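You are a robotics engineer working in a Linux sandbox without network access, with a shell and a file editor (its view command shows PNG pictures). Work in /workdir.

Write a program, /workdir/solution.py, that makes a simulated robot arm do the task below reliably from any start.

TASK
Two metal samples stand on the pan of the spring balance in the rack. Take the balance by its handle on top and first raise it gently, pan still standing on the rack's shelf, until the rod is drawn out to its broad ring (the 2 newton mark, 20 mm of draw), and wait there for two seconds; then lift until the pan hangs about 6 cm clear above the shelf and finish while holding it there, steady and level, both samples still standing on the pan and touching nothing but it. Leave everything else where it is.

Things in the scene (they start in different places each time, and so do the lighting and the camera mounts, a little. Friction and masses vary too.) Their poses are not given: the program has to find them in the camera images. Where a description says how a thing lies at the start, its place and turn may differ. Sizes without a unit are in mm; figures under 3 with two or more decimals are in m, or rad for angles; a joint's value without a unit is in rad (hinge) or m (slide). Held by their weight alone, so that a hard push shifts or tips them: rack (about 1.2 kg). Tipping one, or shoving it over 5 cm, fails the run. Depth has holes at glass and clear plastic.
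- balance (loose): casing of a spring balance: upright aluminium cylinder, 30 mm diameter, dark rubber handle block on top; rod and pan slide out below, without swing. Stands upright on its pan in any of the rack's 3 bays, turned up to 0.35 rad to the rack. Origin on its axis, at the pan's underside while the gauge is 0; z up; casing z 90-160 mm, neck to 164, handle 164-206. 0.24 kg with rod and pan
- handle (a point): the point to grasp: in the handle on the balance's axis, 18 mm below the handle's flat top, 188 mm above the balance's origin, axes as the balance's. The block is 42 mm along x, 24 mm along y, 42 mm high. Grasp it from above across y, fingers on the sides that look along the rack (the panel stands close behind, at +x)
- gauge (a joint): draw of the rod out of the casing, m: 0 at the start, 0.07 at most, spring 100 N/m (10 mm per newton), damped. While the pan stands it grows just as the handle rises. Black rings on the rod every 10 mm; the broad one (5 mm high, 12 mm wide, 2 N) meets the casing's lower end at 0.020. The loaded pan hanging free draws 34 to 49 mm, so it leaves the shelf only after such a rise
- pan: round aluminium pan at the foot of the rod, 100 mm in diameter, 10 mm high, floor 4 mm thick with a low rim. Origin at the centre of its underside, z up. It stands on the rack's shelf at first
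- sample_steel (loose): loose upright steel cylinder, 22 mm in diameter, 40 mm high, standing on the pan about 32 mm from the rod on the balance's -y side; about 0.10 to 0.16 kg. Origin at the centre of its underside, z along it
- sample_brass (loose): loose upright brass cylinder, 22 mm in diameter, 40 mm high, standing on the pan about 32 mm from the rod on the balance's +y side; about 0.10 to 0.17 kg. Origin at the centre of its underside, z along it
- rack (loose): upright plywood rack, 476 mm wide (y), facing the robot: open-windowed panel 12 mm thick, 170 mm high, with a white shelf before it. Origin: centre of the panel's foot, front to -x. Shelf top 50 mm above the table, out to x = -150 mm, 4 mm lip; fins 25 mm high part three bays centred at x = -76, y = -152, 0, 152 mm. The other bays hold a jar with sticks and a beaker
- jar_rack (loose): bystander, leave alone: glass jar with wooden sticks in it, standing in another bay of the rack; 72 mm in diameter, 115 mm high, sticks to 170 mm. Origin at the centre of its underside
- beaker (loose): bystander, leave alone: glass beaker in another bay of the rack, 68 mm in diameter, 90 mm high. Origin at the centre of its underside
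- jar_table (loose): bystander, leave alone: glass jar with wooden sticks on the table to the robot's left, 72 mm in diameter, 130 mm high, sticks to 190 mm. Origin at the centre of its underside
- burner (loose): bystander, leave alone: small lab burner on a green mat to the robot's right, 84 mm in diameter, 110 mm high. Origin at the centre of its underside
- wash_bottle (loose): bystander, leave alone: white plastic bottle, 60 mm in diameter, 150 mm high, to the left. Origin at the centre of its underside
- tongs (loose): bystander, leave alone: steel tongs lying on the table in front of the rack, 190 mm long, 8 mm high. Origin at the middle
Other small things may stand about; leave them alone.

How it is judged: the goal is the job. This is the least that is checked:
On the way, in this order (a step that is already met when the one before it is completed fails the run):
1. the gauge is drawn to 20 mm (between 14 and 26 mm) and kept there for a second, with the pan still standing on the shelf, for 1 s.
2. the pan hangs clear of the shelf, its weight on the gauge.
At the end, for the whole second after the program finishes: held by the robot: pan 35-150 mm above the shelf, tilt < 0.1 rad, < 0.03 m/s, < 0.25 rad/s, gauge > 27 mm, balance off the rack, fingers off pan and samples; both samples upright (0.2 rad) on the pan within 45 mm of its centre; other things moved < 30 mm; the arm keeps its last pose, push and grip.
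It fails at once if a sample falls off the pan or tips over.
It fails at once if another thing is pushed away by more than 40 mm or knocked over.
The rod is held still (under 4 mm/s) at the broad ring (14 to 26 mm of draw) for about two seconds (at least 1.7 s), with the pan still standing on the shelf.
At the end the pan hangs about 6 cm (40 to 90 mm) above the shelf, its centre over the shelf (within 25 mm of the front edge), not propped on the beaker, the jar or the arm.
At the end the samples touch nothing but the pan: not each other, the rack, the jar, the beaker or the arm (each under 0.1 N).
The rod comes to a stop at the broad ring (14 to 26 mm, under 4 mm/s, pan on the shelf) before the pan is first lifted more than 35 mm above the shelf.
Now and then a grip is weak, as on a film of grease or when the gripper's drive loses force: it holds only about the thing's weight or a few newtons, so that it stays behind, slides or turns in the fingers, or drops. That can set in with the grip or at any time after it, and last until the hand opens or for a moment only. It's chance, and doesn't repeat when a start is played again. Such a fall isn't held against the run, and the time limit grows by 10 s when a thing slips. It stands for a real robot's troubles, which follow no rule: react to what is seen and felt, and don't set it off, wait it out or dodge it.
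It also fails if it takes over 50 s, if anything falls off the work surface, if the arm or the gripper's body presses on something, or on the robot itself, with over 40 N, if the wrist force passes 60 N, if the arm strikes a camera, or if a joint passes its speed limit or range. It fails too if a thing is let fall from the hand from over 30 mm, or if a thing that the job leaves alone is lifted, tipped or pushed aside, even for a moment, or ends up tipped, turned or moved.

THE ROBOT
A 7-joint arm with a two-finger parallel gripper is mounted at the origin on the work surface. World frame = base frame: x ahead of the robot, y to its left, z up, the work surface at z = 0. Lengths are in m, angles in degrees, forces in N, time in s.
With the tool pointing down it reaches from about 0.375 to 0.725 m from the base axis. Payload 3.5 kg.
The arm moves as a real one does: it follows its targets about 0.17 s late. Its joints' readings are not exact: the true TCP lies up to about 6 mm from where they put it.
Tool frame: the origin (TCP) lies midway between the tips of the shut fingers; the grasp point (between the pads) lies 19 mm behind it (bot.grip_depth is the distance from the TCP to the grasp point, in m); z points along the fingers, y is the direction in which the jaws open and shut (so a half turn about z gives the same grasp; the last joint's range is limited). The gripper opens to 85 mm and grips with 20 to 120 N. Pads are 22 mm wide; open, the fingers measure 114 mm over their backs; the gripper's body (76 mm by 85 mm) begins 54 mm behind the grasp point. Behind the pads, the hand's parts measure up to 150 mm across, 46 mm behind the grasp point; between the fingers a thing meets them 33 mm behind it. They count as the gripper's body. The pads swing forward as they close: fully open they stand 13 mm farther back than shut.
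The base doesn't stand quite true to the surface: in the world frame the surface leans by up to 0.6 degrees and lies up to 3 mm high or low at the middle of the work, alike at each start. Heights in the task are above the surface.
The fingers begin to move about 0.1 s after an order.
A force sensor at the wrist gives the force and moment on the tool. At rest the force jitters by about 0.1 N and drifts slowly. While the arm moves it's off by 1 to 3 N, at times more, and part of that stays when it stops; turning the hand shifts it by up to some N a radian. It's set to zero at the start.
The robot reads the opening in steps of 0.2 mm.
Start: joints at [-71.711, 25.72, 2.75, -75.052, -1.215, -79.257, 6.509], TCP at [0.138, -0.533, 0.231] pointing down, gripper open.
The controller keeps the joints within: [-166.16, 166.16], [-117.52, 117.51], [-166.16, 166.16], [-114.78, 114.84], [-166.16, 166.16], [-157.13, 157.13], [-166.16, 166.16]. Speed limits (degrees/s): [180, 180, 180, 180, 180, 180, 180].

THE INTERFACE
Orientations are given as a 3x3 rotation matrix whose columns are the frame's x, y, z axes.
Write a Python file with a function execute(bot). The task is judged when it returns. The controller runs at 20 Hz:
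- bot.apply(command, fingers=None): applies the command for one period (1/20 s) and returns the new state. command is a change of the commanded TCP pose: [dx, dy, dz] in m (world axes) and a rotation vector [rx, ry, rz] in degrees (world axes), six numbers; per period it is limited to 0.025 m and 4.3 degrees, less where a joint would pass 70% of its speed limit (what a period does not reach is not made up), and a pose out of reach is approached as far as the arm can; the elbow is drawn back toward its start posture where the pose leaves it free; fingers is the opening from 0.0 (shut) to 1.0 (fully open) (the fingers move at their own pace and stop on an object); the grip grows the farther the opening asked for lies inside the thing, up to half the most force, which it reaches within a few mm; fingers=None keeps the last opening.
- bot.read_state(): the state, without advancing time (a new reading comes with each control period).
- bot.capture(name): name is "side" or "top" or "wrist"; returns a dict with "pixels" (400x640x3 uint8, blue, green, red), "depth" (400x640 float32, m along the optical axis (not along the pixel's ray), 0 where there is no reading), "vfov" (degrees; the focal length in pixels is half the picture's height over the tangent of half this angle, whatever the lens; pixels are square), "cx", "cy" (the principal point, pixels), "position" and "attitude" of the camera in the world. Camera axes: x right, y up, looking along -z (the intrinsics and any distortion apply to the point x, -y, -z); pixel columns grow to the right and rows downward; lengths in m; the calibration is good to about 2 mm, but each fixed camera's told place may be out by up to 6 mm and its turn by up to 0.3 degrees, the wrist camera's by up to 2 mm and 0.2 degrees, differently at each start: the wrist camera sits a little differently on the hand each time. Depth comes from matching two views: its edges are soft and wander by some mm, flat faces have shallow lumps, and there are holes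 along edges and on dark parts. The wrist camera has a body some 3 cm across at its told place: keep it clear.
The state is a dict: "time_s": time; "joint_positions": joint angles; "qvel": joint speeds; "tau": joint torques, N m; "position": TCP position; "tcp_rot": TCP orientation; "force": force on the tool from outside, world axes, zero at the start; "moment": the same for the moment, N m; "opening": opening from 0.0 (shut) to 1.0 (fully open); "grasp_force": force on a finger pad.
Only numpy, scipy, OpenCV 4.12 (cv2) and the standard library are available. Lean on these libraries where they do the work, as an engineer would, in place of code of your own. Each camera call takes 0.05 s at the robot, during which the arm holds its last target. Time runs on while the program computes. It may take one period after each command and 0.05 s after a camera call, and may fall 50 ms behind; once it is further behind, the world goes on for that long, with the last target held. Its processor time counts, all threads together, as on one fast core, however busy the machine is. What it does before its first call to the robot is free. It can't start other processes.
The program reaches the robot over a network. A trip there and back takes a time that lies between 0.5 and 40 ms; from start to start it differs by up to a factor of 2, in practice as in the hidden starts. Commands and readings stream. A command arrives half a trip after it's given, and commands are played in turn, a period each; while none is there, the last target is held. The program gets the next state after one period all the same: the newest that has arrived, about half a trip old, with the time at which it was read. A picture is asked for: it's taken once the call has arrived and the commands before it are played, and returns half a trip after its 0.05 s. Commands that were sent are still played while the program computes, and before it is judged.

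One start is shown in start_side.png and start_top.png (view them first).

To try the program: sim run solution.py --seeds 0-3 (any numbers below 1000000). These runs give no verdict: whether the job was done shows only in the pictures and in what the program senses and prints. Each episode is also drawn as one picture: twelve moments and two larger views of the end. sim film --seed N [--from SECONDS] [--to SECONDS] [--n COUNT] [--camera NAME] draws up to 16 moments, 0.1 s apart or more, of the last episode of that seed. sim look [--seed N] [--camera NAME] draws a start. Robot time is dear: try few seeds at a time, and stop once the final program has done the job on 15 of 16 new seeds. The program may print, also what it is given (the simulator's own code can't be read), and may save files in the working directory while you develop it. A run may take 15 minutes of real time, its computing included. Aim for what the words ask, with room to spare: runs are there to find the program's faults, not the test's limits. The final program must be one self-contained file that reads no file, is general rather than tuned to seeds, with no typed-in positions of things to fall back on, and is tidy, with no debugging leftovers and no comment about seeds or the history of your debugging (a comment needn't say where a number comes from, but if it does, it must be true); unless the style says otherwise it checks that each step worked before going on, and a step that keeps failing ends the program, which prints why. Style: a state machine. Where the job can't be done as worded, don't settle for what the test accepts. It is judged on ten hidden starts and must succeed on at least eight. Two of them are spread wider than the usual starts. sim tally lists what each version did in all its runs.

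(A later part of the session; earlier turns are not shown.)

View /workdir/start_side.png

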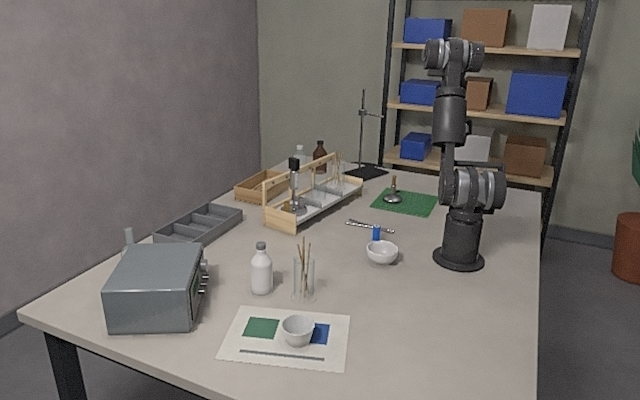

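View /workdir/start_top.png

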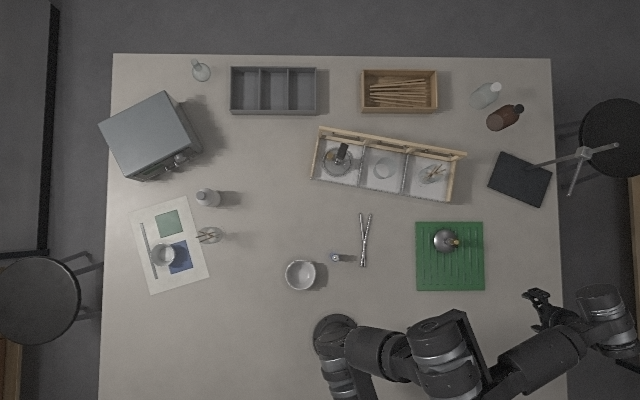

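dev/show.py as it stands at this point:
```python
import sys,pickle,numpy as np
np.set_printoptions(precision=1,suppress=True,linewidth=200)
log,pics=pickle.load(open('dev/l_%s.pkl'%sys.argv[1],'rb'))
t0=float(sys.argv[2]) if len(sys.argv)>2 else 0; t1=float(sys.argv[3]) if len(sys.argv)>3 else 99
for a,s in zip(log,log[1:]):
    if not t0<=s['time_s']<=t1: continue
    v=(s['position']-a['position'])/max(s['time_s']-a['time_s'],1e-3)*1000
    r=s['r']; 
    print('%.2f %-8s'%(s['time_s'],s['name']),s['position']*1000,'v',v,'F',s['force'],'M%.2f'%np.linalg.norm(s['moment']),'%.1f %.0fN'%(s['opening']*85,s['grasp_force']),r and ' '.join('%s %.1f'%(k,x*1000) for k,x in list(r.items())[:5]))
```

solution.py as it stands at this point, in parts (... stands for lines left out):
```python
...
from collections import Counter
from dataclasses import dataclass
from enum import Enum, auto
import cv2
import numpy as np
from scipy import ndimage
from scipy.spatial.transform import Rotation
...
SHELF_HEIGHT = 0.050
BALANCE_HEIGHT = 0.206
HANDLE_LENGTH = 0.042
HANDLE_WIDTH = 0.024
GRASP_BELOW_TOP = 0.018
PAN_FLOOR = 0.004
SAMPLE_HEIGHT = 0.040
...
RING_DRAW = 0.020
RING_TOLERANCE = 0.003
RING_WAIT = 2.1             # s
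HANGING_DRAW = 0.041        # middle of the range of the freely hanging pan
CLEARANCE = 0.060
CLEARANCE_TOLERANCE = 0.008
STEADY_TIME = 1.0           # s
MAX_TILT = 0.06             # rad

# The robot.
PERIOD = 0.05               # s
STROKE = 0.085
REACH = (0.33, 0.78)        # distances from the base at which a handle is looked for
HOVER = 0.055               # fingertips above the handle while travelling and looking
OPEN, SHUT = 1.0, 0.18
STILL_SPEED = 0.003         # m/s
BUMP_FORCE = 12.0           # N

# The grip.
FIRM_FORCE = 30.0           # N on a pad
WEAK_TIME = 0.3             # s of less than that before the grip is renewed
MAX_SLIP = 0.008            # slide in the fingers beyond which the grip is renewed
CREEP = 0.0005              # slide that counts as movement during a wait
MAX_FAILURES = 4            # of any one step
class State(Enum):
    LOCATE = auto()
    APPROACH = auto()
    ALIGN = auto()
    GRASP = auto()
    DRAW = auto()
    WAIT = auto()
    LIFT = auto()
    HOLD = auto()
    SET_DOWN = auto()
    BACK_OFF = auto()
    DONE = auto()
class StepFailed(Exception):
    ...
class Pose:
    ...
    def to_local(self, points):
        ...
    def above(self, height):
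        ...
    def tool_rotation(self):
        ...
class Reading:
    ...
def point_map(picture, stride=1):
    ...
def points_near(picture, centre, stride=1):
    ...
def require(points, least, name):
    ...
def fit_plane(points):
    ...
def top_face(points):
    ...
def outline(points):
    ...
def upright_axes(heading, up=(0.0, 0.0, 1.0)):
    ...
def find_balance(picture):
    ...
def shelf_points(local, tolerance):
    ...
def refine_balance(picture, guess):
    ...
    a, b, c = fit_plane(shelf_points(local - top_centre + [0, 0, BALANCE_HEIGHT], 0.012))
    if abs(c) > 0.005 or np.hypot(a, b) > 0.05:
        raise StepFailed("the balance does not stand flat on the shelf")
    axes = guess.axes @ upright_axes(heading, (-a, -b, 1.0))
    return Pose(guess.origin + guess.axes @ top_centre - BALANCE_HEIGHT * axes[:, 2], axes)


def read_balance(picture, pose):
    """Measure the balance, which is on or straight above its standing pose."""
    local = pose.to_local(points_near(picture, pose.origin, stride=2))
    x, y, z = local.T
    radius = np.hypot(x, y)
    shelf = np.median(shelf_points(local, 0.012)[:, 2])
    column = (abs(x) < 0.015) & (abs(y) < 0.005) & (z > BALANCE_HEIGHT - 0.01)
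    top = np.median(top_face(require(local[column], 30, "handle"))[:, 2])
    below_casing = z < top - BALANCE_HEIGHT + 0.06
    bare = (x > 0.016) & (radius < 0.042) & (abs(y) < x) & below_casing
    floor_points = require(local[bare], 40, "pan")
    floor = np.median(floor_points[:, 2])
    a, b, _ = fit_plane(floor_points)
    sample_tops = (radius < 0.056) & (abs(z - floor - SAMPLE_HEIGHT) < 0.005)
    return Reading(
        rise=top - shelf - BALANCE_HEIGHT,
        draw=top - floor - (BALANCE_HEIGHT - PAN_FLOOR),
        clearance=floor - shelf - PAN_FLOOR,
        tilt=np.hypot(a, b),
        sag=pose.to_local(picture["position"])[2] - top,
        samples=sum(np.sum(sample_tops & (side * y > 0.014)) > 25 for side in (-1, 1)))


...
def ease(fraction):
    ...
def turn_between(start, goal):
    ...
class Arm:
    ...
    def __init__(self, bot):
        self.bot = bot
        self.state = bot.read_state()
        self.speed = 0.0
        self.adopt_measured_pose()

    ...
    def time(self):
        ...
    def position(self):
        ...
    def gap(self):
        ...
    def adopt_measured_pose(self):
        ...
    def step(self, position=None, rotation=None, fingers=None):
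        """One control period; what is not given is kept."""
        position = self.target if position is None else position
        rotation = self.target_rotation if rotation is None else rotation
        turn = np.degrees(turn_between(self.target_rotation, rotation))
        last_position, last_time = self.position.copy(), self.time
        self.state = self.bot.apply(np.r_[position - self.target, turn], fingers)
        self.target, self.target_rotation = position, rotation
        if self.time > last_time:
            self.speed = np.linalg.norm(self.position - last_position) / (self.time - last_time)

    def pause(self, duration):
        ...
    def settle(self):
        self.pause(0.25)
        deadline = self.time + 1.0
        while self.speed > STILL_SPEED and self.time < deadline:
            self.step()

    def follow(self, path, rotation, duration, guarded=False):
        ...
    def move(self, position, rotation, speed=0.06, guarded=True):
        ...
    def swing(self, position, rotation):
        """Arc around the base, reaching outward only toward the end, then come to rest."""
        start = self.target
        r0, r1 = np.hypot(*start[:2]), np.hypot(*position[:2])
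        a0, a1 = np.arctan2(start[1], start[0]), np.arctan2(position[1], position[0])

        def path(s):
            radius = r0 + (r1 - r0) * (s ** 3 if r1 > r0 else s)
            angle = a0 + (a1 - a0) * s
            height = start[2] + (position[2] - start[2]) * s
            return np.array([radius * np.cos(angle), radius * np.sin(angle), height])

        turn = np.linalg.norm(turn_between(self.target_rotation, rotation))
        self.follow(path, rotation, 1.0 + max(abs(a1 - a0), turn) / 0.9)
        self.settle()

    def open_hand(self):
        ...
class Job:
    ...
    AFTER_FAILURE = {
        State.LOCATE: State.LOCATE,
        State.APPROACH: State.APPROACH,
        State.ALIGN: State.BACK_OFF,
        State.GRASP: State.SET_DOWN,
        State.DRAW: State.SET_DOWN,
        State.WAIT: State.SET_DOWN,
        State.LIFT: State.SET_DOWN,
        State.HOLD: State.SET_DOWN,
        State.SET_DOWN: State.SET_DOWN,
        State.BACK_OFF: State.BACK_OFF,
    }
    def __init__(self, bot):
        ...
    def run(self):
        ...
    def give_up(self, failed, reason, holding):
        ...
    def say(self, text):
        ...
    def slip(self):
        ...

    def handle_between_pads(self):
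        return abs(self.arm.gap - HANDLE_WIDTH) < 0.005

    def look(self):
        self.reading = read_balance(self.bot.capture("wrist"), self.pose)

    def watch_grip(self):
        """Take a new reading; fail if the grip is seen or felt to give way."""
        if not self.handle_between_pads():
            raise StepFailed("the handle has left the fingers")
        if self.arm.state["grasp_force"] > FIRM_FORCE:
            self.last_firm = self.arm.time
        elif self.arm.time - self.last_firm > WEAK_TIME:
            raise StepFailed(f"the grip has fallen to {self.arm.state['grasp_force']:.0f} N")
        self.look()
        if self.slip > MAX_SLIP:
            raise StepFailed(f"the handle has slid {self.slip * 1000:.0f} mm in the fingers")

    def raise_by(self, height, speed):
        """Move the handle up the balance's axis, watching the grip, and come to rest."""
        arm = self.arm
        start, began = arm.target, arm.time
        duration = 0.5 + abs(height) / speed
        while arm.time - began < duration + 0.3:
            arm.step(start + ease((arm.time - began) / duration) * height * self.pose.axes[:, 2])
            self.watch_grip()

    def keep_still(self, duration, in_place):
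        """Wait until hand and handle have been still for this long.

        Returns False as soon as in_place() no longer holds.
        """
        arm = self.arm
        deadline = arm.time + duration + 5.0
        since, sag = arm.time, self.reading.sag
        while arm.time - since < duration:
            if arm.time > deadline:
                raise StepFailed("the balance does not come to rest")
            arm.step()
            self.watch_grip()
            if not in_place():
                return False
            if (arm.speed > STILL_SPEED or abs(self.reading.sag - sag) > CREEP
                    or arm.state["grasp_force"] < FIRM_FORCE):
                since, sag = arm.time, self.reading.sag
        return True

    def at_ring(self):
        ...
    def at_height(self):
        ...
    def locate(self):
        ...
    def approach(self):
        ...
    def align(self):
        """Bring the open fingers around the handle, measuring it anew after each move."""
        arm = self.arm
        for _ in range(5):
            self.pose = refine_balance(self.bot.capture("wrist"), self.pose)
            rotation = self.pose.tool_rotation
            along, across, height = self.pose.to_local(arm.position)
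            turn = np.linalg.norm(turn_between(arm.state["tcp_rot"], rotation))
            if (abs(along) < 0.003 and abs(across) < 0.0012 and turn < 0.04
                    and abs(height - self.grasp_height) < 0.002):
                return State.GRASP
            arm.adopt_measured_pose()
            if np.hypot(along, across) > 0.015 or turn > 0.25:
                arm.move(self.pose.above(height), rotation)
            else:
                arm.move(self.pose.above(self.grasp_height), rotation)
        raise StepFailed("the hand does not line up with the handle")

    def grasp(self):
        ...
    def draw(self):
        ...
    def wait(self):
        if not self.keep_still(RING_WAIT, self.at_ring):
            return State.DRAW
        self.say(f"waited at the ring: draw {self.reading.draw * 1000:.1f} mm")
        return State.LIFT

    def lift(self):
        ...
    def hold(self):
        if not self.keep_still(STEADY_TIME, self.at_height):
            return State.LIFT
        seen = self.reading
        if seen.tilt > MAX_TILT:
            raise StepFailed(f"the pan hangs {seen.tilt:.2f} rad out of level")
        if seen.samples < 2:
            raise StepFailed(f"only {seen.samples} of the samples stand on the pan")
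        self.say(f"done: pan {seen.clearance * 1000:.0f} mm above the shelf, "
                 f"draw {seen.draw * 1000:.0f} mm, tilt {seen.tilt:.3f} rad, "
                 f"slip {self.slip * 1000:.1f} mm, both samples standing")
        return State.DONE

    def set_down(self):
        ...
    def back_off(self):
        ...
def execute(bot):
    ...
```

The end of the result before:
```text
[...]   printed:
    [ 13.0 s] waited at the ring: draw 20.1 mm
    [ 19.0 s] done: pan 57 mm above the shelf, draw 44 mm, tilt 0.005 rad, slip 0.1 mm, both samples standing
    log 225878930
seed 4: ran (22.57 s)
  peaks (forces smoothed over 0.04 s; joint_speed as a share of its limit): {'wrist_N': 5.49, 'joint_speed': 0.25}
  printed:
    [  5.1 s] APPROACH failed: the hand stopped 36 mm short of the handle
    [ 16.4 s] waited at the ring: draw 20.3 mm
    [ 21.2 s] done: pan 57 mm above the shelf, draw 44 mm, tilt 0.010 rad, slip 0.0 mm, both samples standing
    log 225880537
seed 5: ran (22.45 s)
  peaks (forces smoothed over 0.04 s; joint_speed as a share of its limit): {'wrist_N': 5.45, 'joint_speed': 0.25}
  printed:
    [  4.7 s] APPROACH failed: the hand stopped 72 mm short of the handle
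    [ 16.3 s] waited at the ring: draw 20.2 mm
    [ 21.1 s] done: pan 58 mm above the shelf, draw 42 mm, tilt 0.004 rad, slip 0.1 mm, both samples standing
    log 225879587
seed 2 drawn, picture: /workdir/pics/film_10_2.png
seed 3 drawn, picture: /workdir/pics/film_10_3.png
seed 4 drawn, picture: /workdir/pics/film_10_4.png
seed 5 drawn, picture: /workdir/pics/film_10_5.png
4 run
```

```bash
cd /workdir; python3 dev/show.py 225878930 4.3; python3 - <<'E'
import pickle,numpy as np,glob
for f in glob.glob('dev/l_*'):
    log,_=pickle.load(open(f,'rb')); print(f,max(np.linalg.norm(s['c'][:3]) for s in log),max(np.linalg.norm(s['c'][3:]) for s in log), [(b['name'],round(b['time_s'],1)) for a,b in zip(log,log[1:]) if a['name']!=b['name']])
E
```

```text
4.32 align    [ 596.8 -318.3  309.1] v [-3.8 -4.7  0.2] F [ 0.  -0.4 -0.3] M0.02 84.9 0N None
4.37 align    [ 596.7 -318.1  309.1] v [-1.4  2.2 -0.3] F [-0.3 -0.9 -0. ] M0.01 84.9 0N None
4.42 align    [ 596.7 -317.9  309.1] v [1.  4.  0.2] F [-0.2  0.3 -0.2] M0.02 84.9 0N None
4.47 align    [ 597.  -317.7  309.1] v [ 4.5  5.7 -0.5] F [0.  0.3 0.3] M0.02 84.9 0N None
4.52 align    [ 597.1 -317.5  309. ] v [ 3.4  2.7 -0.3] F [-0.6  0.6 -0.8] M0.01 84.9 0N None
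4.57 align    [ 597.2 -317.6  309. ] v [ 1.3 -1.8 -0.3] F [-0.3  0.4  0. ] M0.02 84.9 0N None
4.62 align    [ 597.2 -317.7  309. ] v [ 1.  -2.3 -0.5] F [-0.2  0.1 -0.5] M0.01 84.9 0N None
4.67 align    [ 597.3 -317.8  309. ] v [ 0.4 -2.2 -0.1] F [-0.   0.1 -0.2] M0.01 84.9 0N None
4.72 align    [ 597.3 -317.9  309. ] v [ 0.3 -2.  -0.6] F [-0.3  0.5 -0.5] M0.01 84.9 0N None
4.77 align    [ 597.3 -318.1  309. ] v [-0.6 -3.1 -0.4] F [-0.8  0.2 -0.7] M0.02 84.9 0N None
4.82 align    [ 597.2 -318.4  309. ] v [-0.7 -5.2  0.4] F [-0.6  0.5 -0.4] M0.02 84.9 0N None
4.87 align    [ 597.2 -318.6  309. ] v [-0.4 -4.9 -0.1] F [-0.5  0.6 -0.3] M0.00 84.9 0N None
4.92 align    [ 597.2 -318.7  309. ] v [ 0.8 -2.9  0.4] F [-0.6  0.1 -0.6] M0.01 84.9 0N None
4.97 align    [ 597.3 -318.9  309. ] v [ 1.1 -2.8  0.4] F [-0.5  0.1 -0.5] M0.01 84.9 0N None
5.02 align    [ 597.2 -319.2  309. ] v [-0.9 -5.5  0.4] F [-0.2  0.  -0.6] M0.01 84.9 0N None
5.07 align    [ 597.1 -319.6  309. ] v [-3.8 -8.   0.1] F [ 0.3 -0.4 -0.3] M0.01 84.9 0N None
5.12 align    [ 596.9 -319.8  309.1] v [-2.3 -4.7  0.6] F [ 0.1 -0.3 -0.3] M0.01 84.9 0N None
5.17 align    [ 596.9 -319.9  309. ] v [-0.7 -1.3 -0.3] F [-0.1 -0.1 -0.6] M0.01 84.9 0N None
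5.28 align    [ 597.  -319.6  309. ] v [ 1.   2.  -0.1] F [ 0.1 -0.  -0.9] M0.02 84.9 0N None
5.33 align    [ 597.1 -319.6  309. ] v [ 0.6  1.2 -0.1] F [ 0.1  0.2 -0.4] M0.00 84.9 0N None
5.38 align    [ 597.1 -319.5  309. ] v [ 0.6  1.4 -0.4] F [ 0.1 -0.1 -0.5] M0.02 84.9 0N None
5.43 align    [ 597.  -319.4  308.9] v [-0.9  1.8 -1.2] F [-0.1  0.  -0.3] M0.01 84.9 0N None
5.48 align    [ 596.9 -319.4  309. ] v [-2.1  0.9  0.4] F [-0.1 -0.1 -0.3] M0.01 84.9 0N None
5.53 align    [ 596.8 -319.4  308.9] v [-1.7 -1.2 -1.3] F [-0.   0.3 -0.3] M0.01 84.9 0N None
5.58 align    [ 597.  -319.7  308.1] v [  3.8  -4.5 -16.5] F [ 0.1 -0.1 -0. ] M0.02 84.9 0N None
5.63 align    [ 597.2 -319.6  306.3] v [  4.2   1.8 -36.2] F [ 0.  -0.4 -0. ] M0.03 84.9 0N None
5.68 align    [ 597.5 -319.2  304.3] v [  4.7   6.5 -39.8] F [-0.4 -0.1  0. ] M0.01 84.9 0N None
5.73 align    [ 597.7 -318.7  302.7] v [  5.3   9.9 -31.6] F [-0.4 -0.2  0.6] M0.02 84.9 0N None
5.78 align    [ 598.  -318.2  301.2] v [  4.8  10.1 -29.8] F [ 0.2 -0.4 -0.2] M0.02 84.9 0N None
5.83 align    [ 598.  -318.2  299.5] v [  0.2   1.8 -34.4] F [ 0.  -0.3 -0.3] M0.01 84.9 0N None
5.88 align    [ 597.9 -318.2  297.4] v [ -2.1  -1.6 -42.1] F [-0.9  1.  -0.3] M0.01 84.9 0N None
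5.93 align    [ 597.8 -318.3  294.8] v [ -2.5  -2.  -50.9] F [-0.2  0.7  0.2] M0.02 84.9 0N None
5.98 align    [ 597.7 -318.3  291.8] v [ -0.8  -0.1 -60.5] F [-0.6  0.3  0.2] M0.01 84.9 0N None
6.03 align    [ 597.7 -318.3  288.4] v [ -0.8   0.5 -68.4] F [-0.7 -0.2  0.1] M0.01 84.9 0N None
6.08 align    [ 597.7 -318.3  284.7] v [ -0.5   0.7 -74.4] F [-0.3 -0.4 -0.9] M0.01 84.9 0N None
6.13 align    [ 597.6 -318.2  280.7] v [ -0.1   1.3 -80. ] F [-0.  -0.8 -0.1] M0.01 84.9 0N None
6.18 align    [ 597.6 -318.2  276.5] v [ -0.4   1.2 -84.2] F [ 0.4 -0.9  0.1] M0.01 84.9 0N None
6.23 align    [ 597.6 -318.1  272.1] v [ -0.4   1.4 -87.5] F [-1.5 -0.3  0.1] M0.01 84.9 0N None
6.28 align    [ 597.6 -318.   267.6] v [ -0.4   1.4 -90.3] F [-0.3  0.5  0. ] M0.01 84.9 0N None
6.33 align    [ 597.5 -317.9  263. ] v [ -0.8   1.3 -91.6] F [-0.8  0.3 -1.2] M0.02 84.9 0N None
6.38 align    [ 597.5 -317.9  258.4] v [ -0.7   1.6 -92.6] F [ 0.1  0.4 -0.6] M0.01 84.9 0N None
6.43 align    [ 597.5 -317.8  253.8] v [ -0.7   2.  -91.8] F [ 0.1 -0.3 -0.8] M0.01 84.9 0N None
6.48 align    [ 597.4 -317.7  249.3] v [ -1.2   1.1 -89.9] F [-0.3 -0.3  0.3] M0.02 84.9 0N None
6.53 align    [ 597.4 -317.6  244.9] v [ -1.1   1.5 -88. ] F [-1.1  0.1 -0.1] M0.01 84.9 0N None
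6.58 align    [ 597.2 -317.6  240.7] v [ -2.4   0.  -83.2] F [-0.4  0.4  0.3] M0.01 84.9 0N None
6.63 align    [ 597.1 -317.7  236.8] v [ -3.2  -1.6 -78.2] F [0.6 1.2 0. ] M0.01 84.9 0N None
6.68 align    [ 596.9 -317.9  233.2] v [ -3.9  -2.7 -72.9] F [-0.6  0.8 -0.3] M0.01 84.9 0N None
6.73 align    [ 596.7 -318.   229.8] v [ -3.7  -3.3 -67.2] F [ 0.2  0.4 -0.2] M0.01 84.9 0N None
6.78 align    [ 596.5 -318.2  226.7] v [ -4.5  -4.6 -61. ] F [ 0.5  0.  -0.7] M0.01 84.9 0N None
6.83 align    [ 596.3 -318.5  224. ] v [ -4.3  -5.1 -54. ] F [-0.8  0.1 -0.7] M0.03 84.9 0N None
6.88 align    [ 596.1 -318.7  221.7] v [ -3.   -3.5 -47.6] F [-0.3 -0.2 -1.1] M0.02 84.9 0N None
6.93 align    [ 596.  -318.7  219.7] v [ -1.4  -0.2 -39.7] F [-0.  -0.1 -0.5] M0.01 84.9 0N None
6.98 align    [ 596.1 -318.5  218.1] v [  1.    3.1 -31.4] F [-0.1  0.2 -0.5] M0.02 84.9 0N None
7.03 align    [ 596.2 -318.3  216.9] v [  1.4   3.7 -24.1] F [-0.2 -0.6 -0.5] M0.02 84.9 0N None
7.08 align    [ 596.2 -318.2  216. ] v [  1.2   3.  -17.5] F [ 0.  -0.4 -0.2] M0.02 84.9 0N None
7.13 align    [ 596.3 -318.1  215.5] v [  1.2   2.5 -11.3] F [ 0.1 -0.4 -0.9] M0.02 84.9 0N None
7.18 align    [ 596.4 -318.   215.1] v [ 1.4  2.3 -6.3] F [-0.1 -0.2 -0.5] M0.01 84.9 0N None
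7.23 align    [ 596.4 -317.9  215. ] v [ 0.7  1.3 -2.8] F [ 0.  -0.5 -0.3] M0.02 84.9 0N None
7.28 align    [ 596.4 -317.8  215. ] v [ 0.9  1.4 -0.6] F [ 0.  -0.6 -0.1] M0.01 84.9 0N None
7.33 align    [ 596.4 -317.8  215. ] v [-0.1  1.3  0.2] F [-0.4 -0.4 -0.2] M0.01 84.9 0N None
7.38 align    [ 596.4 -317.7  215. ] v [-0.9  1.4 -0.1] F [-0.3 -0.3 -0.3] M0.01 84.9 0N None
7.50 grasp    [ 596.2 -317.5  215. ] v [-1.2  1.4  0.1] F [-0.1 -0.4 -0.3] M0.01 84.9 0N None
7.55 grasp    [ 596.2 -317.5  215. ] v [-0.8  0.9  0.1] F [-0.1 -0.3 -0.6] M0.01 84.9 0N None
7.60 grasp    [ 596.1 -317.4  214.9] v [-1.5  0.8 -2.5] F [-0.3 -0.5 -0. ] M0.01 84.9 0N None
7.65 grasp    [ 596.  -317.4  214.6] v [-1.9  0.9 -6.4] F [-0.2 -0.5 -0.2] M0.02 81.6 0N None
7.70 grasp    [ 595.9 -317.3  214.2] v [-1.7  1.  -7.5] F [-0.2 -0.4 -0.2] M0.01 76.2 0N None
7.75 grasp    [ 595.9 -317.3  213.9] v [-0.3  0.8 -5.5] F [-0.2 -0.1 -0.4] M0.01 70.8 0N None
7.80 grasp    [ 596.  -317.4  213.8] v [ 1.5 -1.2 -1.8] F [-0.3 -0.6 -0.4] M0.02 65.3 0N None
7.85 grasp    [ 596.1 -317.4  213.8] v [ 1.9 -1.6  0.1] F [-0.2 -0.3 -0.4] M0.02 59.9 0N None
7.90 grasp    [ 596.2 -317.5  213.8] v [ 1.6 -1.   0.2] F [-0.4 -0.2 -0.2] M0.01 54.3 0N None
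7.95 grasp    [ 596.2 -317.5  213.8] v [ 1.2 -0.8 -0.1] F [-0.4 -0.1 -0.3] M0.02 48.9 0N None
8.00 grasp    [ 596.3 -317.6  213.8] v [ 0.9 -0.8  0. ] F [-0.2 -0.1 -0.3] M0.01 43.4 0N None
8.05 grasp    [ 596.3 -317.6  213.8] v [ 0.9 -0.2 -0.1] F [-0.1 -0.2 -0.3] M0.01 38.0 0N None
8.10 grasp    [ 596.4 -317.6  213.8] v [ 0.8 -0.2 -0.1] F [-0.1 -0.2 -0.4] M0.01 36.0 0N None
8.15 grasp    [ 596.4 -317.6  213.8] v [ 0.5 -0.5  0.3] F [-0.1 -0.2 -0.3] M0.01 34.0 0N None
8.20 grasp    [ 596.4 -317.6  213.8] v [ 0.5 -0.1  0.2] F [-0.1 -0.1 -0.4] M0.01 31.8 0N None
8.25 grasp    [ 596.4 -317.6  213.8] v [ 0.3 -0.2  0. ] F [-0.1 -0.1 -0.5] M0.02 29.4 0N None
8.30 grasp    [ 596.5 -317.6  213.9] v [ 0.3 -0.2  0.4] F [-0.3 -0.1 -0.2] M0.02 27.1 0N None
8.35 grasp    [ 596.5 -317.7  213.9] v [-0.1 -1.1 -0. ] F [-0.1 -1.   0.2] M0.21 24.9 1N None
8.40 grasp    [ 596.3 -318.   214. ] v [-2.3 -6.6  3.6] F [-0.  -0.4 -0.7] M0.11 23.2 47N None
8.45 grasp    [ 596.4 -318.   214.1] v [0.3 0.6 0.3] F [-0.1 -0.3  0.2] M0.17 23.0 59N None
8.50 grasp    [ 596.4 -318.   214.1] v [ 0.4  0.4 -0.1] F [-0.6 -0.8  0.5] M0.19 23.0 59N None
8.55 grasp    [ 596.4 -318.   214. ] v [-0.2 -0.  -0.1] F [-0.5 -0.8  0.5] M0.20 23.0 59N None
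8.60 grasp    [ 596.4 -318.   214. ] v [ 0.2  0.3 -0.2] F [-0.4 -0.6  0.7] M0.20 23.0 59N None
8.65 grasp    [ 596.4 -318.   214. ] v [0.1 0.1 0.1] F [-0.4 -0.6  1. ] M0.21 23.0 59N None
8.70 grasp    [ 596.4 -318.   214. ] v [-0.1  0.   0. ] F [-0.5 -0.5  0.9] M0.21 23.0 59N None
8.75 grasp    [ 596.4 -317.9  214. ] v [0.1 0.2 0. ] F [-0.3 -0.6  1. ] M0.25 23.0 59N None
8.87 draw     [ 596.4 -317.9  214. ] v [0. 0. 0.] F [-0.5 -0.6  1.1] M0.27 23.0 59N rise 0.3 draw 0.6 clearance -0.2 tilt 1.2 sag 105.9
8.97 draw     [ 596.4 -317.9  214. ] v [-0.1 -0.  -0.1] F [-0.6 -0.5  1.8] M0.25 23.0 59N rise 0.4 draw 0.5 clearance -0.1 tilt 1.0 sag 105.9
9.09 draw     [ 596.4 -317.9  214. ] v [ 0.   0.1 -0. ] F [-0.6 -0.5  1.7] M0.27 23.0 59N rise 0.4 draw 0.5 clearance -0.1 tilt 5.1 sag 105.9
9.21 draw     [ 596.4 -317.9  214.1] v [ 0.1 -0.   0.2] F [-0.6 -0.6  1.1] M0.27 23.0 59N rise 0.4 draw 0.5 clearance -0.1 tilt 5.8 sag 105.9
9.32 draw     [ 596.4 -318.   214.1] v [ 0.  -0.1  0.4] F [-0.6 -0.5 -1.4] M0.32 23.0 59N rise 0.4 draw 0.5 clearance -0.1 tilt 6.4 sag 105.9
9.43 draw     [ 596.4 -318.   214.9] v [ 0.2 -0.1  7. ] F [-0.8 -0.2 -1.4] M0.26 23.0 59N rise 0.4 draw 0.5 clearance -0.1 tilt 5.7 sag 105.9
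9.55 draw     [ 596.4 -318.   216.5] v [ 0.1 -0.  13.7] F [-0.5 -0.6 -1.1] M0.28 23.0 59N rise 1.4 draw 1.5 clearance -0.2 tilt 0.2 sag 105.9
9.67 draw     [ 596.4 -318.   218.4] v [ 0.1 -0.1 16.3] F [-0.3 -0.6 -1.4] M0.31 23.0 59N rise 3.0 draw 3.0 clearance 0.0 tilt 6.9 sag 105.9
9.78 draw     [ 596.4 -318.   220.5] v [ 0.1 -0.2 18.2] F [-0.5 -0.3 -1.9] M0.27 23.0 59N rise 4.9 draw 5.1 clearance -0.2 tilt 9.0 sag 105.9
9.89 draw     [ 596.5 -318.1  222.7] v [ 0.1 -0.5 20.4] F [-0.1 -0.4 -2.1] M0.17 23.0 59N rise 7.1 draw 7.3 clearance -0.2 tilt 16.6 sag 105.9
10.01 draw     [ 596.5 -318.   225.3] v [ 0.3  0.4 21.9] F [-0.5 -0.6 -2.6] M0.24 23.0 59N rise 9.4 draw 9.5 clearance -0.1 tilt 4.9 sag 105.9
10.12 draw     [ 596.5 -318.   227.5] v [ 0.3 -0.1 19.5] F [-0.6 -0.  -2.9] M0.24 23.0 59N rise 12.0 draw 12.1 clearance -0.2 tilt 1.9 sag 105.8
10.24 draw     [ 596.5 -318.1  229.5] v [ 0.  -0.2 17. ] F [ 0.  -1.1 -3. ] M0.26 23.0 59N rise 14.2 draw 14.3 clearance -0.0 tilt 1.7 sag 105.8
10.35 draw     [ 596.6 -318.1  231. ] v [ 0.3 -0.1 14.2] F [-0.8 -0.7 -3.3] M0.26 23.0 59N rise 16.1 draw 16.3 clearance -0.2 tilt 6.9 sag 105.9
10.47 draw     [ 596.6 -318.   232.3] v [ 0.4  0.2 10.6] F [-1.  -0.4 -3.5] M0.27 23.0 59N rise 17.6 draw 17.8 clearance -0.2 tilt 5.6 sag 105.9
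10.58 draw     [ 596.6 -318.   233. ] v [0.1 0.1 6.3] F [-0.3 -0.4 -3.4] M0.27 23.0 59N rise 18.8 draw 19.0 clearance -0.2 tilt 7.8 sag 105.9
10.70 draw     [ 596.6 -318.   233.3] v [-0.1 -0.1  2.7] F [-0.5 -0.5 -3.4] M0.25 23.0 59N rise 19.4 draw 19.6 clearance -0.2 tilt 4.3 sag 105.9
10.82 draw     [ 596.6 -318.   233.4] v [-0.  -0.1  0.9] F [-0.4 -0.4 -3.3] M0.25 23.0 59N rise 19.7 draw 19.8 clearance -0.1 tilt 4.8 sag 105.9
10.93 wait     [ 596.6 -318.   233.5] v [ 0.1 -0.   0.3] F [-0.6 -0.4 -3.4] M0.22 23.0 59N rise 19.8 draw 19.9 clearance -0.1 tilt 1.6 sag 105.9
11.05 wait     [ 596.7 -317.9  233.5] v [1.  1.6 0.2] F [-0.5 -0.3 -3.3] M0.24 23.0 59N rise 19.8 draw 19.9 clearance -0.1 tilt 5.3 sag 105.9
11.17 wait     [ 596.7 -317.8  233.5] v [-0.   0.3  0.3] F [-0.4 -0.5 -3.4] M0.24 23.0 59N rise 19.8 draw 20.0 clearance -0.1 tilt 7.5 sag 105.9
11.28 wait     [ 596.7 -317.8  233.6] v [-0.  -0.   0.2] F [-0.4 -0.6 -3.6] M0.23 23.0 59N rise 19.9 draw 20.1 clearance -0.2 tilt 12.8 sag 105.8
11.40 wait     [ 596.7 -317.8  233.5] v [ 0.1  0.2 -0.1] F [-0.3 -0.4 -3.4] M0.24 23.0 59N rise 19.9 draw 20.1 clearance -0.3 tilt 7.9 sag 105.9
11.52 wait     [ 596.7 -317.8  233.5] v [-0.  -0.   0.1] F [-0.3 -0.4 -3.6] M0.26 23.0 59N rise 19.9 draw 20.1 clearance -0.2 tilt 3.5 sag 105.8
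11.63 wait     [ 596.7 -317.8  233.5] v [-0.1 -0.1 -0.1] F [-0.5 -0.5 -3.3] M0.25 23.0 59N rise 19.9 draw 20.1 clearance -0.2 tilt 7.4 sag 105.9
11.75 wait     [ 596.7 -317.8  233.5] v [0.1 0.  0.1] F [-0.6 -0.6 -3.5] M0.24 23.0 59N rise 19.9 draw 20.0 clearance -0.2 tilt 0.8 sag 105.9
11.87 wait     [ 596.7 -317.8  233.5] v [-0. -0. -0.] F [-0.4 -0.7 -3.5] M0.24 23.0 59N rise 19.9 draw 20.1 clearance -0.2 tilt 4.9 sag 105.9
11.98 wait     [ 596.7 -317.8  233.5] v [-0.1 -0.1  0. ] F [-0.2 -0.3 -3.5] M0.23 23.0 59N rise 19.8 draw 20.0 clearance -0.1 tilt 9.0 sag 105.9
12.10 wait     [ 596.7 -317.8  233.5] v [ 0.  0. -0.] F [-0.6 -0.6 -3.2] M0.24 23.0 59N rise 19.9 draw 20.1 clearance -0.1 tilt 10.9 sag 105.9
12.22 wait     [ 596.7 -317.8  233.5] v [-0.  -0.1  0. ] F [-0.6 -0.5 -3.5] M0.22 23.0 59N rise 19.9 draw 20.1 clearance -0.2 tilt 2.8 sag 105.9
12.33 wait     [ 596.7 -317.9  233.5] v [ 0.  -0.1 -0.1] F [-0.4 -0.4 -3.5] M0.21 23.0 59N rise 19.9 draw 20.1 clearance -0.2 tilt 6.5 sag 105.9
12.45 wait     [ 596.7 -317.8  233.5] v [0.  0.2 0.1] F [-0.5 -0.6 -3.3] M0.22 23.0 59N rise 19.8 draw 20.1 clearance -0.2 tilt 4.2 sag 105.9
12.57 wait     [ 596.7 -317.9  233.5] v [-0.1 -0.1  0. ] F [-0.5 -0.4 -3.2] M0.23 23.0 59N rise 19.9 draw 20.2 clearance -0.3 tilt 13.8 sag 105.9
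12.68 wait     [ 596.7 -317.8  233.5] v [ 0.   0.1 -0.2] F [-0.4 -0.5 -3.6] M0.21 23.0 59N rise 19.9 draw 20.1 clearance -0.2 tilt 2.8 sag 105.9
12.80 wait     [ 596.7 -317.8  233.5] v [0.  0.  0.1] F [-0.3 -0.3 -3.5] M0.20 23.0 59N rise 19.9 draw 20.0 clearance -0.1 tilt 4.6 sag 105.9
12.92 wait     [ 596.7 -317.8  233.5] v [0.1 0.  0. ] F [-0.2 -0.2 -3.3] M0.20 23.0 59N rise 19.8 draw 20.0 clearance -0.1 tilt 2.1 sag 106.0
13.03 wait     [ 596.7 -317.8  233.5] v [-0.1 -0.1 -0. ] F [-0.2 -0.4 -3.4] M0.21 23.0 59N rise 19.8 draw 19.9 clearance -0.1 tilt 0.3 sag 105.9
13.14 lift     [ 596.7 -317.8  233.5] v [ 0.1  0.  -0. ] F [-0.5 -0.2 -3.5] M0.20 23.0 59N rise 19.9 draw 20.1 clearance -0.2 tilt 2.6 sag 105.9
13.26 lift     [ 596.7 -317.8  233.5] v [-0.1 -0.1  0. ] F [-0.6 -0.4 -3.6] M0.20 23.0 59N rise 19.8 draw 20.0 clearance -0.2 tilt 14.0 sag 105.9
13.38 lift     [ 596.7 -317.8  233.5] v [0. 0. 0.] F [-0.4 -0.3 -3.3] M0.21 23.0 59N rise 19.9 draw 20.1 clearance -0.2 tilt 3.8 sag 105.9
13.48 lift     [ 596.7 -317.8  233.6] v [ 0.  -0.   0.9] F [-0.2 -0.4 -3.3] M0.20 23.0 59N rise 19.9 draw 20.0 clearance -0.1 tilt 9.4 sag 105.9
13.60 lift     [ 596.7 -317.8  233.9] v [0.1 0.  2.8] F [-0.4 -0.3 -4. ] M0.18 23.0 59N rise 20.0 draw 20.2 clearance -0.2 tilt 3.8 sag 105.9
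13.72 lift     [ 596.7 -317.9  234.6] v [-0.1 -0.2  5.3] F [-0.6 -0.4 -3.7] M0.18 23.0 59N rise 20.3 draw 20.4 clearance -0.1 tilt 2.0 sag 105.9
13.83 lift     [ 596.7 -317.9  235.6] v [ 0.  -0.2  8.7] F [-0.  -0.2 -3.3] M0.18 23.0 59N rise 21.1 draw 21.1 clearance -0.0 tilt 6.1 sag 105.9
13.94 lift     [ 596.7 -317.9  237. ] v [-0.  -0.3 12.9] F [-0.6 -0.2 -3.7] M0.17 23.0 59N rise 22.1 draw 22.2 clearance -0.1 tilt 12.3 sag 105.9
14.06 lift     [ 596.7 -317.9  239.2] v [-0.4  0.2 18.7] F [-1.5  0.  -3.5] M0.12 23.0 59N rise 23.6 draw 23.7 clearance -0.1 tilt 10.1 sag 105.9
14.18 lift     [ 596.8 -317.8  241.7] v [ 0.8  0.9 21.4] F [-0.2 -0.4 -4.2] M0.16 23.0 59N rise 25.8 draw 26.0 clearance -0.2 tilt 2.1 sag 105.9
14.29 lift     [ 596.9 -317.7  244.6] v [ 0.8  0.8 25.7] F [ 0.1  0.  -4.8] M0.12 23.0 59N rise 28.3 draw 28.5 clearance -0.2 tilt 4.5 sag 105.9
14.40 lift     [ 596.9 -317.6  247.9] v [ 0.7  0.7 30.4] F [-0.3 -0.6 -4.9] M0.10 23.0 59N rise 31.4 draw 31.6 clearance -0.2 tilt 10.9 sag 105.9
14.52 lift     [ 597.1 -317.4  252.2] v [ 1.5  1.7 36.1] F [-0.7  0.2 -5. ] M0.03 23.0 59N rise 34.9 draw 34.9 clearance -0.1 tilt 11.2 sag 105.9
14.63 lift     [ 597.4 -316.9  256.5] v [ 2.8  4.8 37.1] F [-0.7 -0.3 -5.7] M0.03 23.0 59N rise 39.1 draw 39.1 clearance -0.0 tilt 2.1 sag 105.9
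14.75 lift     [ 597.8 -316.6  261.1] v [ 2.7  2.7 40. ] F [-0.4  1.2 -5.5] M0.08 23.0 59N rise 43.4 draw 43.4 clearance 0.1 tilt 5.9 sag 105.9
14.86 lift     [ 597.5 -317.2  265.9] v [-2.9 -6.  43.8] F [-0.6 -0.9 -5.3] M0.02 23.0 59N rise 48.1 draw 44.9 clearance 3.3 tilt 4.8 sag 105.9
14.97 lift     [ 597.3 -317.9  271.3] v [-1.4 -5.6 46.5] F [-0.8  0.2 -5.4] M0.03 23.0 59N rise 52.9 draw 44.7 clearance 8.2 tilt 5.9 sag 105.9
15.09 lift     [ 597.2 -318.3  276.4] v [-1.1 -3.5 43.9] F [-0.5 -0.6 -5.4] M0.02 23.0 59N rise 58.4 draw 44.4 clearance 14.0 tilt 9.8 sag 105.9
15.21 lift     [ 597.2 -318.4  281.4] v [ 0.4 -0.7 42.8] F [-1.   0.2 -5.1] M0.02 23.0 59N rise 63.5 draw 44.2 clearance 19.3 tilt 9.9 sag 105.9
15.32 lift     [ 597.2 -318.4  286.4] v [ 0.4 -0.3 42.9] F [-0.6  0.  -5.3] M0.02 23.0 59N rise 68.5 draw 44.1 clearance 24.3 tilt 17.0 sag 105.9
15.44 lift     [ 597.3 -318.4  291.2] v [ 0.8 -0.3 40.9] F [-0.6 -0.8 -5.6] M0.01 23.0 59N rise 73.4 draw 44.1 clearance 29.3 tilt 4.8 sag 105.9
15.56 lift     [ 597.4 -318.4  295.6] v [ 0.3 -0.1 38.2] F [ 0.1 -0.3 -5.5] M0.00 23.0 59N rise 78.1 draw 44.0 clearance 34.1 tilt 4.1 sag 106.0
15.68 lift     [ 597.4 -318.5  299.7] v [ 0.7 -0.3 34.9] F [ 0.6  0.3 -5.3] M0.03 23.0 59N rise 82.7 draw 44.0 clearance 38.7 tilt 12.6 sag 105.9
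15.79 lift     [ 597.5 -318.5  303.3] v [ 0.1 -0.2 31. ] F [ 0.4 -0.  -5.7] M0.01 23.0 59N rise 86.7 draw 44.0 clearance 42.6 tilt 4.5 sag 105.9
15.91 lift     [ 597.5 -318.5  306.5] v [ 0.4 -0.3 26.7] F [-0.1 -0.1 -5.7] M0.01 23.0 59N rise 90.2 draw 44.0 clearance 46.2 tilt 8.5 sag 105.9
16.02 lift     [ 597.5 -318.5  309. ] v [ 0.1 -0.  22. ] F [-0.7 -0.7 -6. ] M0.01 23.0 59N rise 93.2 draw 44.1 clearance 49.1 tilt 6.9 sag 106.0
16.14 lift     [ 597.5 -318.6  311.1] v [ 0.1 -0.2 17.6] F [-0.8 -0.4 -5.5] M0.01 23.0 59N rise 95.7 draw 44.0 clearance 51.7 tilt 9.4 sag 106.0
16.26 lift     [ 597.5 -318.6  312.6] v [ 0.  -0.1 12.8] F [-0.3 -0.1 -4.9] M0.02 23.0 59N rise 97.7 draw 44.0 clearance 53.7 tilt 3.0 sag 106.0
16.38 lift     [ 597.5 -318.6  313.6] v [-0.   0.   8.7] F [-0.4 -0.4 -5.3] M0.02 23.0 59N rise 99.2 draw 44.0 clearance 55.2 tilt 2.7 sag 105.9
16.49 lift     [ 597.5 -318.6  314.2] v [-0.1 -0.2  5.3] F [-0.5 -0.2 -5.7] M0.02 23.0 59N rise 100.0 draw 43.9 clearance 56.1 tilt 6.7 sag 106.0
16.61 lift     [ 597.5 -318.6  314.5] v [-0.   0.   2.5] F [-0.4  0.1 -5.7] M0.02 23.0 59N rise 100.6 draw 44.0 clearance 56.6 tilt 3.7 sag 105.9
16.73 lift     [ 597.6 -318.5  314.6] v [0.4 0.9 0.9] F [-0.5 -0.2 -5.6] M0.02 23.0 59N rise 101.0 draw 44.0 clearance 57.0 tilt 15.1 sag 106.0
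16.84 hold     [ 597.7 -318.3  314.6] v [ 1.   1.1 -0.2] F [-0.3  0.1 -5.9] M0.01 23.0 59N rise 101.1 draw 44.0 clearance 57.0 tilt 13.3 sag 105.9
16.96 hold     [ 597.8 -318.2  314.5] v [ 1.1  0.9 -0.3] F [-0.5 -0.  -5.5] M0.01 23.0 59N rise 101.0 draw 43.9 clearance 57.1 tilt 11.9 sag 106.0
17.07 hold     [ 597.9 -318.1  314.5] v [ 1.1  1.  -0.1] F [-0.5  0.  -5.5] M0.02 23.0 59N rise 101.0 draw 43.9 clearance 57.0 tilt 18.8 sag 106.0
17.19 hold     [ 598.1 -318.   314.5] v [ 1.1  0.9 -0.3] F [-0.2  0.2 -5.5] M0.01 23.0 59N rise 101.0 draw 44.0 clearance 57.0 tilt 10.7 sag 105.9
17.31 hold     [ 598.  -318.2  314.5] v [-0.4 -1.8 -0. ] F [-0.2  0.1 -5.7] M0.01 23.0 59N rise 100.9 draw 44.0 clearance 57.0 tilt 1.0 sag 105.9
17.43 hold     [ 597.8 -318.5  314.2] v [-1.7 -2.3 -2. ] F [-0.8 -0.1 -5.6] M0.02 23.0 59N rise 100.9 draw 44.0 clearance 56.9 tilt 10.7 sag 105.9
17.53 hold     [ 597.7 -318.5  313.9] v [-1.5 -0.6 -3.2] F [-0.5 -0.1 -5.8] M0.01 23.0 59N rise 100.6 draw 44.0 clearance 56.6 tilt 2.4 sag 106.0
17.65 hold     [ 597.5 -318.6  313.6] v [-1.  -0.4 -2.6] F [-0.  -0.  -5.7] M0.03 23.0 59N rise 100.3 draw 44.1 clearance 56.2 tilt 9.8 sag 105.8
17.77 hold     [ 597.5 -318.6  313.5] v [-0.6 -0.  -0.7] F [ 0.   0.3 -5.6] M0.01 23.0 59N rise 100.0 draw 44.1 clearance 56.0 tilt 13.6 sag 105.8
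17.88 hold     [ 597.4 -318.6  314. ] v [-0.7  0.2  4. ] F [-0.2  0.1 -5.8] M0.02 23.0 59N rise 100.0 draw 44.1 clearance 55.9 tilt 3.6 sag 105.8
17.99 hold     [ 597.3 -318.5  314.3] v [-0.6  0.2  3. ] F [-0.1  0.2 -5.6] M0.03 23.0 59N rise 100.4 draw 44.0 clearance 56.4 tilt 9.8 sag 105.9
18.11 hold     [ 597.4 -318.6  314.5] v [ 0.9 -0.2  1.4] F [-0.4 -0.3 -5.6] M0.04 23.0 59N rise 100.7 draw 44.1 clearance 56.6 tilt 16.7 sag 105.9
18.23 hold     [ 597.4 -318.6  314.6] v [ 0.3 -0.   0.8] F [ 0.2 -0.  -5.3] M0.01 23.0 59N rise 101.0 draw 44.0 clearance 57.0 tilt 2.5 sag 105.9
18.34 hold     [ 597.5 -318.6  314.6] v [ 0.2 -0.1  0.3] F [ 0.  -0.  -5.4] M0.01 23.0 59N rise 101.1 draw 44.0 clearance 57.0 tilt 9.7 sag 105.9
18.45 hold     [ 597.5 -318.6  314.6] v [ 0.1 -0.1  0.1] F [ 0.1  0.1 -5.6] M0.01 23.0 59N rise 101.1 draw 44.0 clearance 57.0 tilt 8.6 sag 105.9
18.57 hold     [ 597.5 -318.6  314.6] v [0.1 0.  0.2] F [ 0.1 -0.1 -5.3] M0.02 23.0 59N rise 101.0 draw 44.0 clearance 57.0 tilt 7.6 sag 106.0
18.68 hold     [ 597.5 -318.6  314.6] v [ 0.  0. -0.] F [ 0.1 -0.2 -5.5] M0.01 23.0 59N rise 101.1 draw 43.9 clearance 57.2 tilt 9.5 sag 106.0
18.80 hold     [ 597.5 -318.6  314.6] v [0.1 0.  0. ] F [-0.1 -0.1 -5.4] M0.02 23.0 59N rise 101.0 draw 43.9 clearance 57.1 tilt 5.1 sag 106.0
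18.91 hold     [ 597.5 -318.6  314.6] v [-0.  -0.1 -0.1] F [ 0.2 -0.2 -5.4] M0.01 23.0 59N rise 101.1 draw 43.9 clearance 57.2 tilt 12.1 sag 105.9
19.02 hold     [ 597.5 -318.6  314.6] v [0.1 0.1 0. ] F [ 0.3 -0.3 -5.4] M0.01 23.0 59N rise 101.1 draw 44.0 clearance 57.1 tilt 11.3 sag 105.9
dev/l_225879587.pkl 0.030727658963146318 2.0261559000032348 [('approach', 0.2), ('align', 7.0), ('grasp', 10.8), ('draw', 12.1), ('wait', 14.2), ('lift', 16.4), ('hold', 20.1)]
dev/l_225878930.pkl 0.023354688821591627 2.127328332765036 [('approach', 0.2), ('align', 4.0), ('grasp', 7.5), ('draw', 8.9), ('wait', 10.9), ('lift', 13.1), ('hold', 16.8)]
dev/l_225880537.pkl 0.028772410027563783 1.988251901745933 [('approach', 0.2), ('align', 7.2), ('grasp', 10.9), ('draw', 12.2), ('wait', 14.3), ('lift', 16.5), ('hold', 20.3)]
dev/l_225883058.pkl 0.029404183463091888 1.90713879093786 [('approach', 0.2), ('align', 7.0), ('grasp', 9.3), ('draw', 10.7), ('wait', 12.8), ('lift', 14.9), ('hold', 18.6)]
```

```bash
cd /workdir; cat > dev/fing.py <<'E'
import sys,glob,pickle; sys.path.insert(0,'.')
from solution import *
np.set_printoptions(precision=2,suppress=True,linewidth=200)
def tool(c,s):
    P=point_map(c).reshape(-1,3); P=P[np.isfinite(P[:,0])]
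    # camera-to-tool is fixed
    return ((P-c['position'])@c['attitude'])@Rc.T+tc
tc=np.array([0.07865034,0.00143221,-0.14281497]);Rc=np.array([[7.77490416e-04,9.52309243e-01,3.05133579e-01],[9.99999691e-01,-7.75053005e-04,-1.29123894e-04],[1.13528820e-04,3.05133585e-01,-9.52309552e-01]])
for f in sorted(glob.glob('dev/l_*.pkl')):
    log,pics=pickle.load(open(f,'rb')); out=[]
    for i,c in pics[1:]:
        s=log[i-1]; T=tool(c,s)
        if s['opening']>.97:
            m=(abs(T[:,0])<.007)&(T[:,2]>-.04)&(T[:,2]<-.02)&(abs(T[:,1])>.034)&(abs(T[:,1])<.05)
            l,r=T[m&(T[:,1]>0),1],T[m&(T[:,1]<0),1]
            out.append('open %.1f w%.1f n%d'%((np.median(l)+np.median(r))*500,(np.median(l)-np.median(r))*1000,min(len(l),len(r))))
        elif len(out)<5:
            m=(T[:,0]>.016)&(T[:,0]<.03)&(T[:,2]>-.04)&(T[:,2]<-.0)&(abs(T[:,1])<.02)
            out.append('shut %.1f'%(np.mean(np.percentile(T[m,1],[5,95]))*1000))
    print(f,out,'M',max(np.linalg.norm(s['moment']) for s in log).round(2))
E
python3 dev/fing.py
```

```text
dev/l_225878930.pkl ['open 0.1 w85.6 n684', 'open 0.1 w85.7 n691', 'open 0.1 w85.6 n722', 'shut 0.0', 'shut -0.1'] M 0.32
dev/l_225879587.pkl ['open 0.6 w85.7 n812', 'open 0.6 w85.6 n727', 'open 0.5 w85.6 n744', 'open 0.5 w85.7 n741', 'shut 0.6'] M 0.3
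dev/l_225880537.pkl ['open 0.0 w85.8 n820', 'open -0.0 w85.7 n732', 'open 0.0 w85.7 n797', 'open 0.1 w85.7 n810', 'shut 0.2'] M 0.21
dev/l_225883058.pkl ['open 0.3 w85.5 n785', 'open 0.2 w85.6 n693', 'shut 0.3', 'shut 0.2', 'shut 0.2'] M 0.52
```

```bash
cd /workdir; python3 - <<'E'
s=open('solution.py').read()
def rep(a,b):
    global s
    assert s.count(a)==1,a
    s=s.replace(a,b)
rep('''STILL_SPEED = 0.003         # m/s
''','''SWING_SPEED = 0.25          # m/s, mean
STILL_SPEED = 0.0025        # m/s, of the rod at the ring and of the hand after a move
STEADY_SPEED = 0.010        # m/s, of the hanging pan
''')
rep('''        self.follow(path, rotation, 1.0 + max(abs(a1 - a0), turn) / 0.9)
''','''        length = max(r0, r1) * abs(a1 - a0)
        self.follow(path, rotation, 0.6 + max(length / SWING_SPEED, turn / 0.7))
''')
rep('''        self.speed = 0.0
''','''        self.velocity = np.zeros(3)
''')
rep('''            self.speed = np.linalg.norm(self.position - last_position) / (self.time - last_time)
''','''            self.velocity = (self.position - last_position) / (self.time - last_time)
''')
rep("while self.speed > STILL_SPEED and","while np.linalg.norm(self.velocity) > STILL_SPEED and")
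rep('''    def keep_still(self, duration, in_place):
        """Wait until hand and handle have been still for this long.
''','''    def keep_still(self, duration, top_speed, in_place):
        """Wait until the handle has neither risen, sunk nor slid for this long.
''')
rep("if (arm.speed > STILL_SPEED or abs","if (abs(arm.velocity[2]) > top_speed or abs")
rep("keep_still(RING_WAIT, self","keep_still(RING_WAIT, STILL_SPEED, self")
rep("keep_still(STEADY_TIME, self","keep_still(STEADY_TIME, STEADY_SPEED, self")
rep('''def read_balance(''','''def jaw_offset(picture, state):
    """How far from the TCP, along the jaws, the wrist camera sees the open fingers' middle."""
    points = points_near(picture, state["position"], stride=2)
    x, y, z = ((points - state["position"]) @ state["tcp_rot"]).T
    pads = (abs(x) < 0.007) & (abs(z + 0.03) < 0.01) & (abs(abs(y) - STROKE / 2) < 0.008)
    sides = [np.median(require(y[pads & (side * y > 0)], 20, "finger")) for side in (-1, 1)]
    return np.mean(sides) * state["tcp_rot"][:, 1]


def read_balance(''')
rep('''            self.pose = refine_balance(self.bot.capture("wrist"), self.pose)
            rotation = self.pose.tool_rotation
            along, across, height = self.pose.to_local(arm.position)
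''','''            picture = self.bot.capture("wrist")
            self.pose = refine_balance(picture, self.pose)
            rotation = self.pose.tool_rotation
            offset = jaw_offset(picture, arm.state)
            along, across, height = self.pose.to_local(arm.position + offset)
''')
rep('''abs(across) < 0.0012''','abs(across) < 0.0015')
rep('''            if np.hypot(along, across) > 0.015 or turn > 0.25:
                arm.move(self.pose.above(height), rotation)
            else:
                arm.move(self.pose.above(self.grasp_height), rotation)
''','''            if np.hypot(along, across) < 0.02 and turn < 0.4:
                height = self.grasp_height
            arm.move(self.pose.above(height) - offset, rotation)
''')
rep('''        arm = self.arm
        near = (HANDLE''','''        arm = self.arm
        self.look()
        self.check_samples()
        near = (HANDLE''')
rep('''        if seen.samples < 2:
            raise StepFailed(f"only {seen.samples} of the samples stand on the pan")
''','''        self.check_samples()
''')
rep('''    def watch_grip(''','''    def check_samples(self):
        if self.reading.samples < 2:
            raise StepFailed(f"only {self.reading.samples} of the two samples stand on the pan")

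    def watch_grip(''')
open('solution.py','w').write(s)
E
cat solution.py dev/tail.py > logged.py; sim run logged.py --seeds 6-13
```

```text
seed 6: ran (20.52 s)
  peaks (forces smoothed over 0.04 s; joint_speed as a share of its limit): {'wrist_N': 5.36, 'joint_speed': 0.18}
  printed:
    [ 14.3 s] waited at the ring: draw 20.4 mm
    [ 19.1 s] done: pan 59 mm above the shelf, draw 41 mm, tilt 0.009 rad, slip 0.1 mm, both samples standing
    log 225998321
seed 7: ran (19.45 s)
  peaks (forces smoothed over 0.04 s; joint_speed as a share of its limit): {'wrist_N': 5.45, 'joint_speed': 0.18}
  printed:
    [ 13.3 s] waited at the ring: draw 19.9 mm
    [ 18.1 s] done: pan 58 mm above the shelf, draw 44 mm, tilt 0.006 rad, slip -0.0 mm, both samples standing
    log 226001246
seed 8: ran (20.18 s)
  peaks (forces smoothed over 0.04 s; joint_speed as a share of its limit): {'wrist_N': 5.61, 'joint_speed': 0.21}
  printed:
    [ 14.1 s] waited at the ring: draw 20.0 mm
    [ 18.8 s] done: pan 57 mm above the shelf, draw 44 mm, tilt 0.004 rad, slip 0.1 mm, both samples standing
    log 226010445
seed 9: ran (19.84 s)
  peaks (forces smoothed over 0.04 s; joint_speed as a share of its limit): {'wrist_N': 5.23, 'joint_speed': 0.18}
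  printed:
    [ 13.7 s] waited at the ring: draw 19.9 mm
    [ 18.5 s] done: pan 61 mm above the shelf, draw 40 mm, tilt 0.001 rad, slip 0.1 mm, both samples standing
    log 226014978
seed 10: ran (20.33 s)
  peaks (forces smoothed over 0.04 s; joint_speed as a share of its limit): {'wrist_N': 5.21, 'joint_speed': 0.18}
  printed:
    [ 14.1 s] waited at the ring: draw 19.9 mm
    [ 19.0 s] done: pan 59 mm above the shelf, draw 42 mm, tilt 0.005 rad, slip 0.0 mm, both samples standing
    log 226061587
seed 11: ran (18.93 s)
  peaks (forces smoothed over 0.04 s; joint_speed as a share of its limit): {'wrist_N': 4.92, 'joint_speed': 0.19}
  printed:
    [ 12.8 s] waited at the ring: draw 20.0 mm
    [ 17.6 s] done: pan 63 mm above the shelf, draw 38 mm, tilt 0.003 rad, slip 0.1 mm, both samples standing
    log 226077491
seed 12: ran (20.27 s)
  peaks (forces smoothed over 0.04 s; joint_speed as a share of its limit): {'wrist_N': 5.03, 'joint_speed': 0.19}
  printed:
    [ 14.1 s] waited at the ring: draw 19.9 mm
    [ 18.9 s] done: pan 62 mm above the shelf, draw 38 mm, tilt 0.013 rad, slip 0.0 mm, both samples standing
    log 226076012
seed 13: ran (19.94 s)
  peaks (forces smoothed over 0.04 s; joint_speed as a share of its limit): {'wrist_N': 5.28, 'joint_speed': 0.19}
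  printed:
    [ 13.7 s] waited at the ring: draw 20.0 mm
    [ 18.6 s] done: pan 59 mm above the shelf, draw 42 mm, tilt 0.009 rad, slip 0.0 mm, both samples standing
    log 226077452
seed 6 drawn, picture: /workdir/pics/film_18_6.png
seed 7 drawn, picture: /workdir/pics/film_18_7.png
seed 8 drawn, picture: /workdir/pics/film_18_8.png
seed 9 drawn, picture: /workdir/pics/film_18_9.png
seed 10 drawn, picture: /workdir/pics/film_18_10.png
seed 11 drawn, picture: /workdir/pics/film_18_11.png
seed 12 drawn, picture: /workdir/pics/film_18_12.png
seed 13 drawn, picture: /workdir/pics/film_18_13.png
8 run
```

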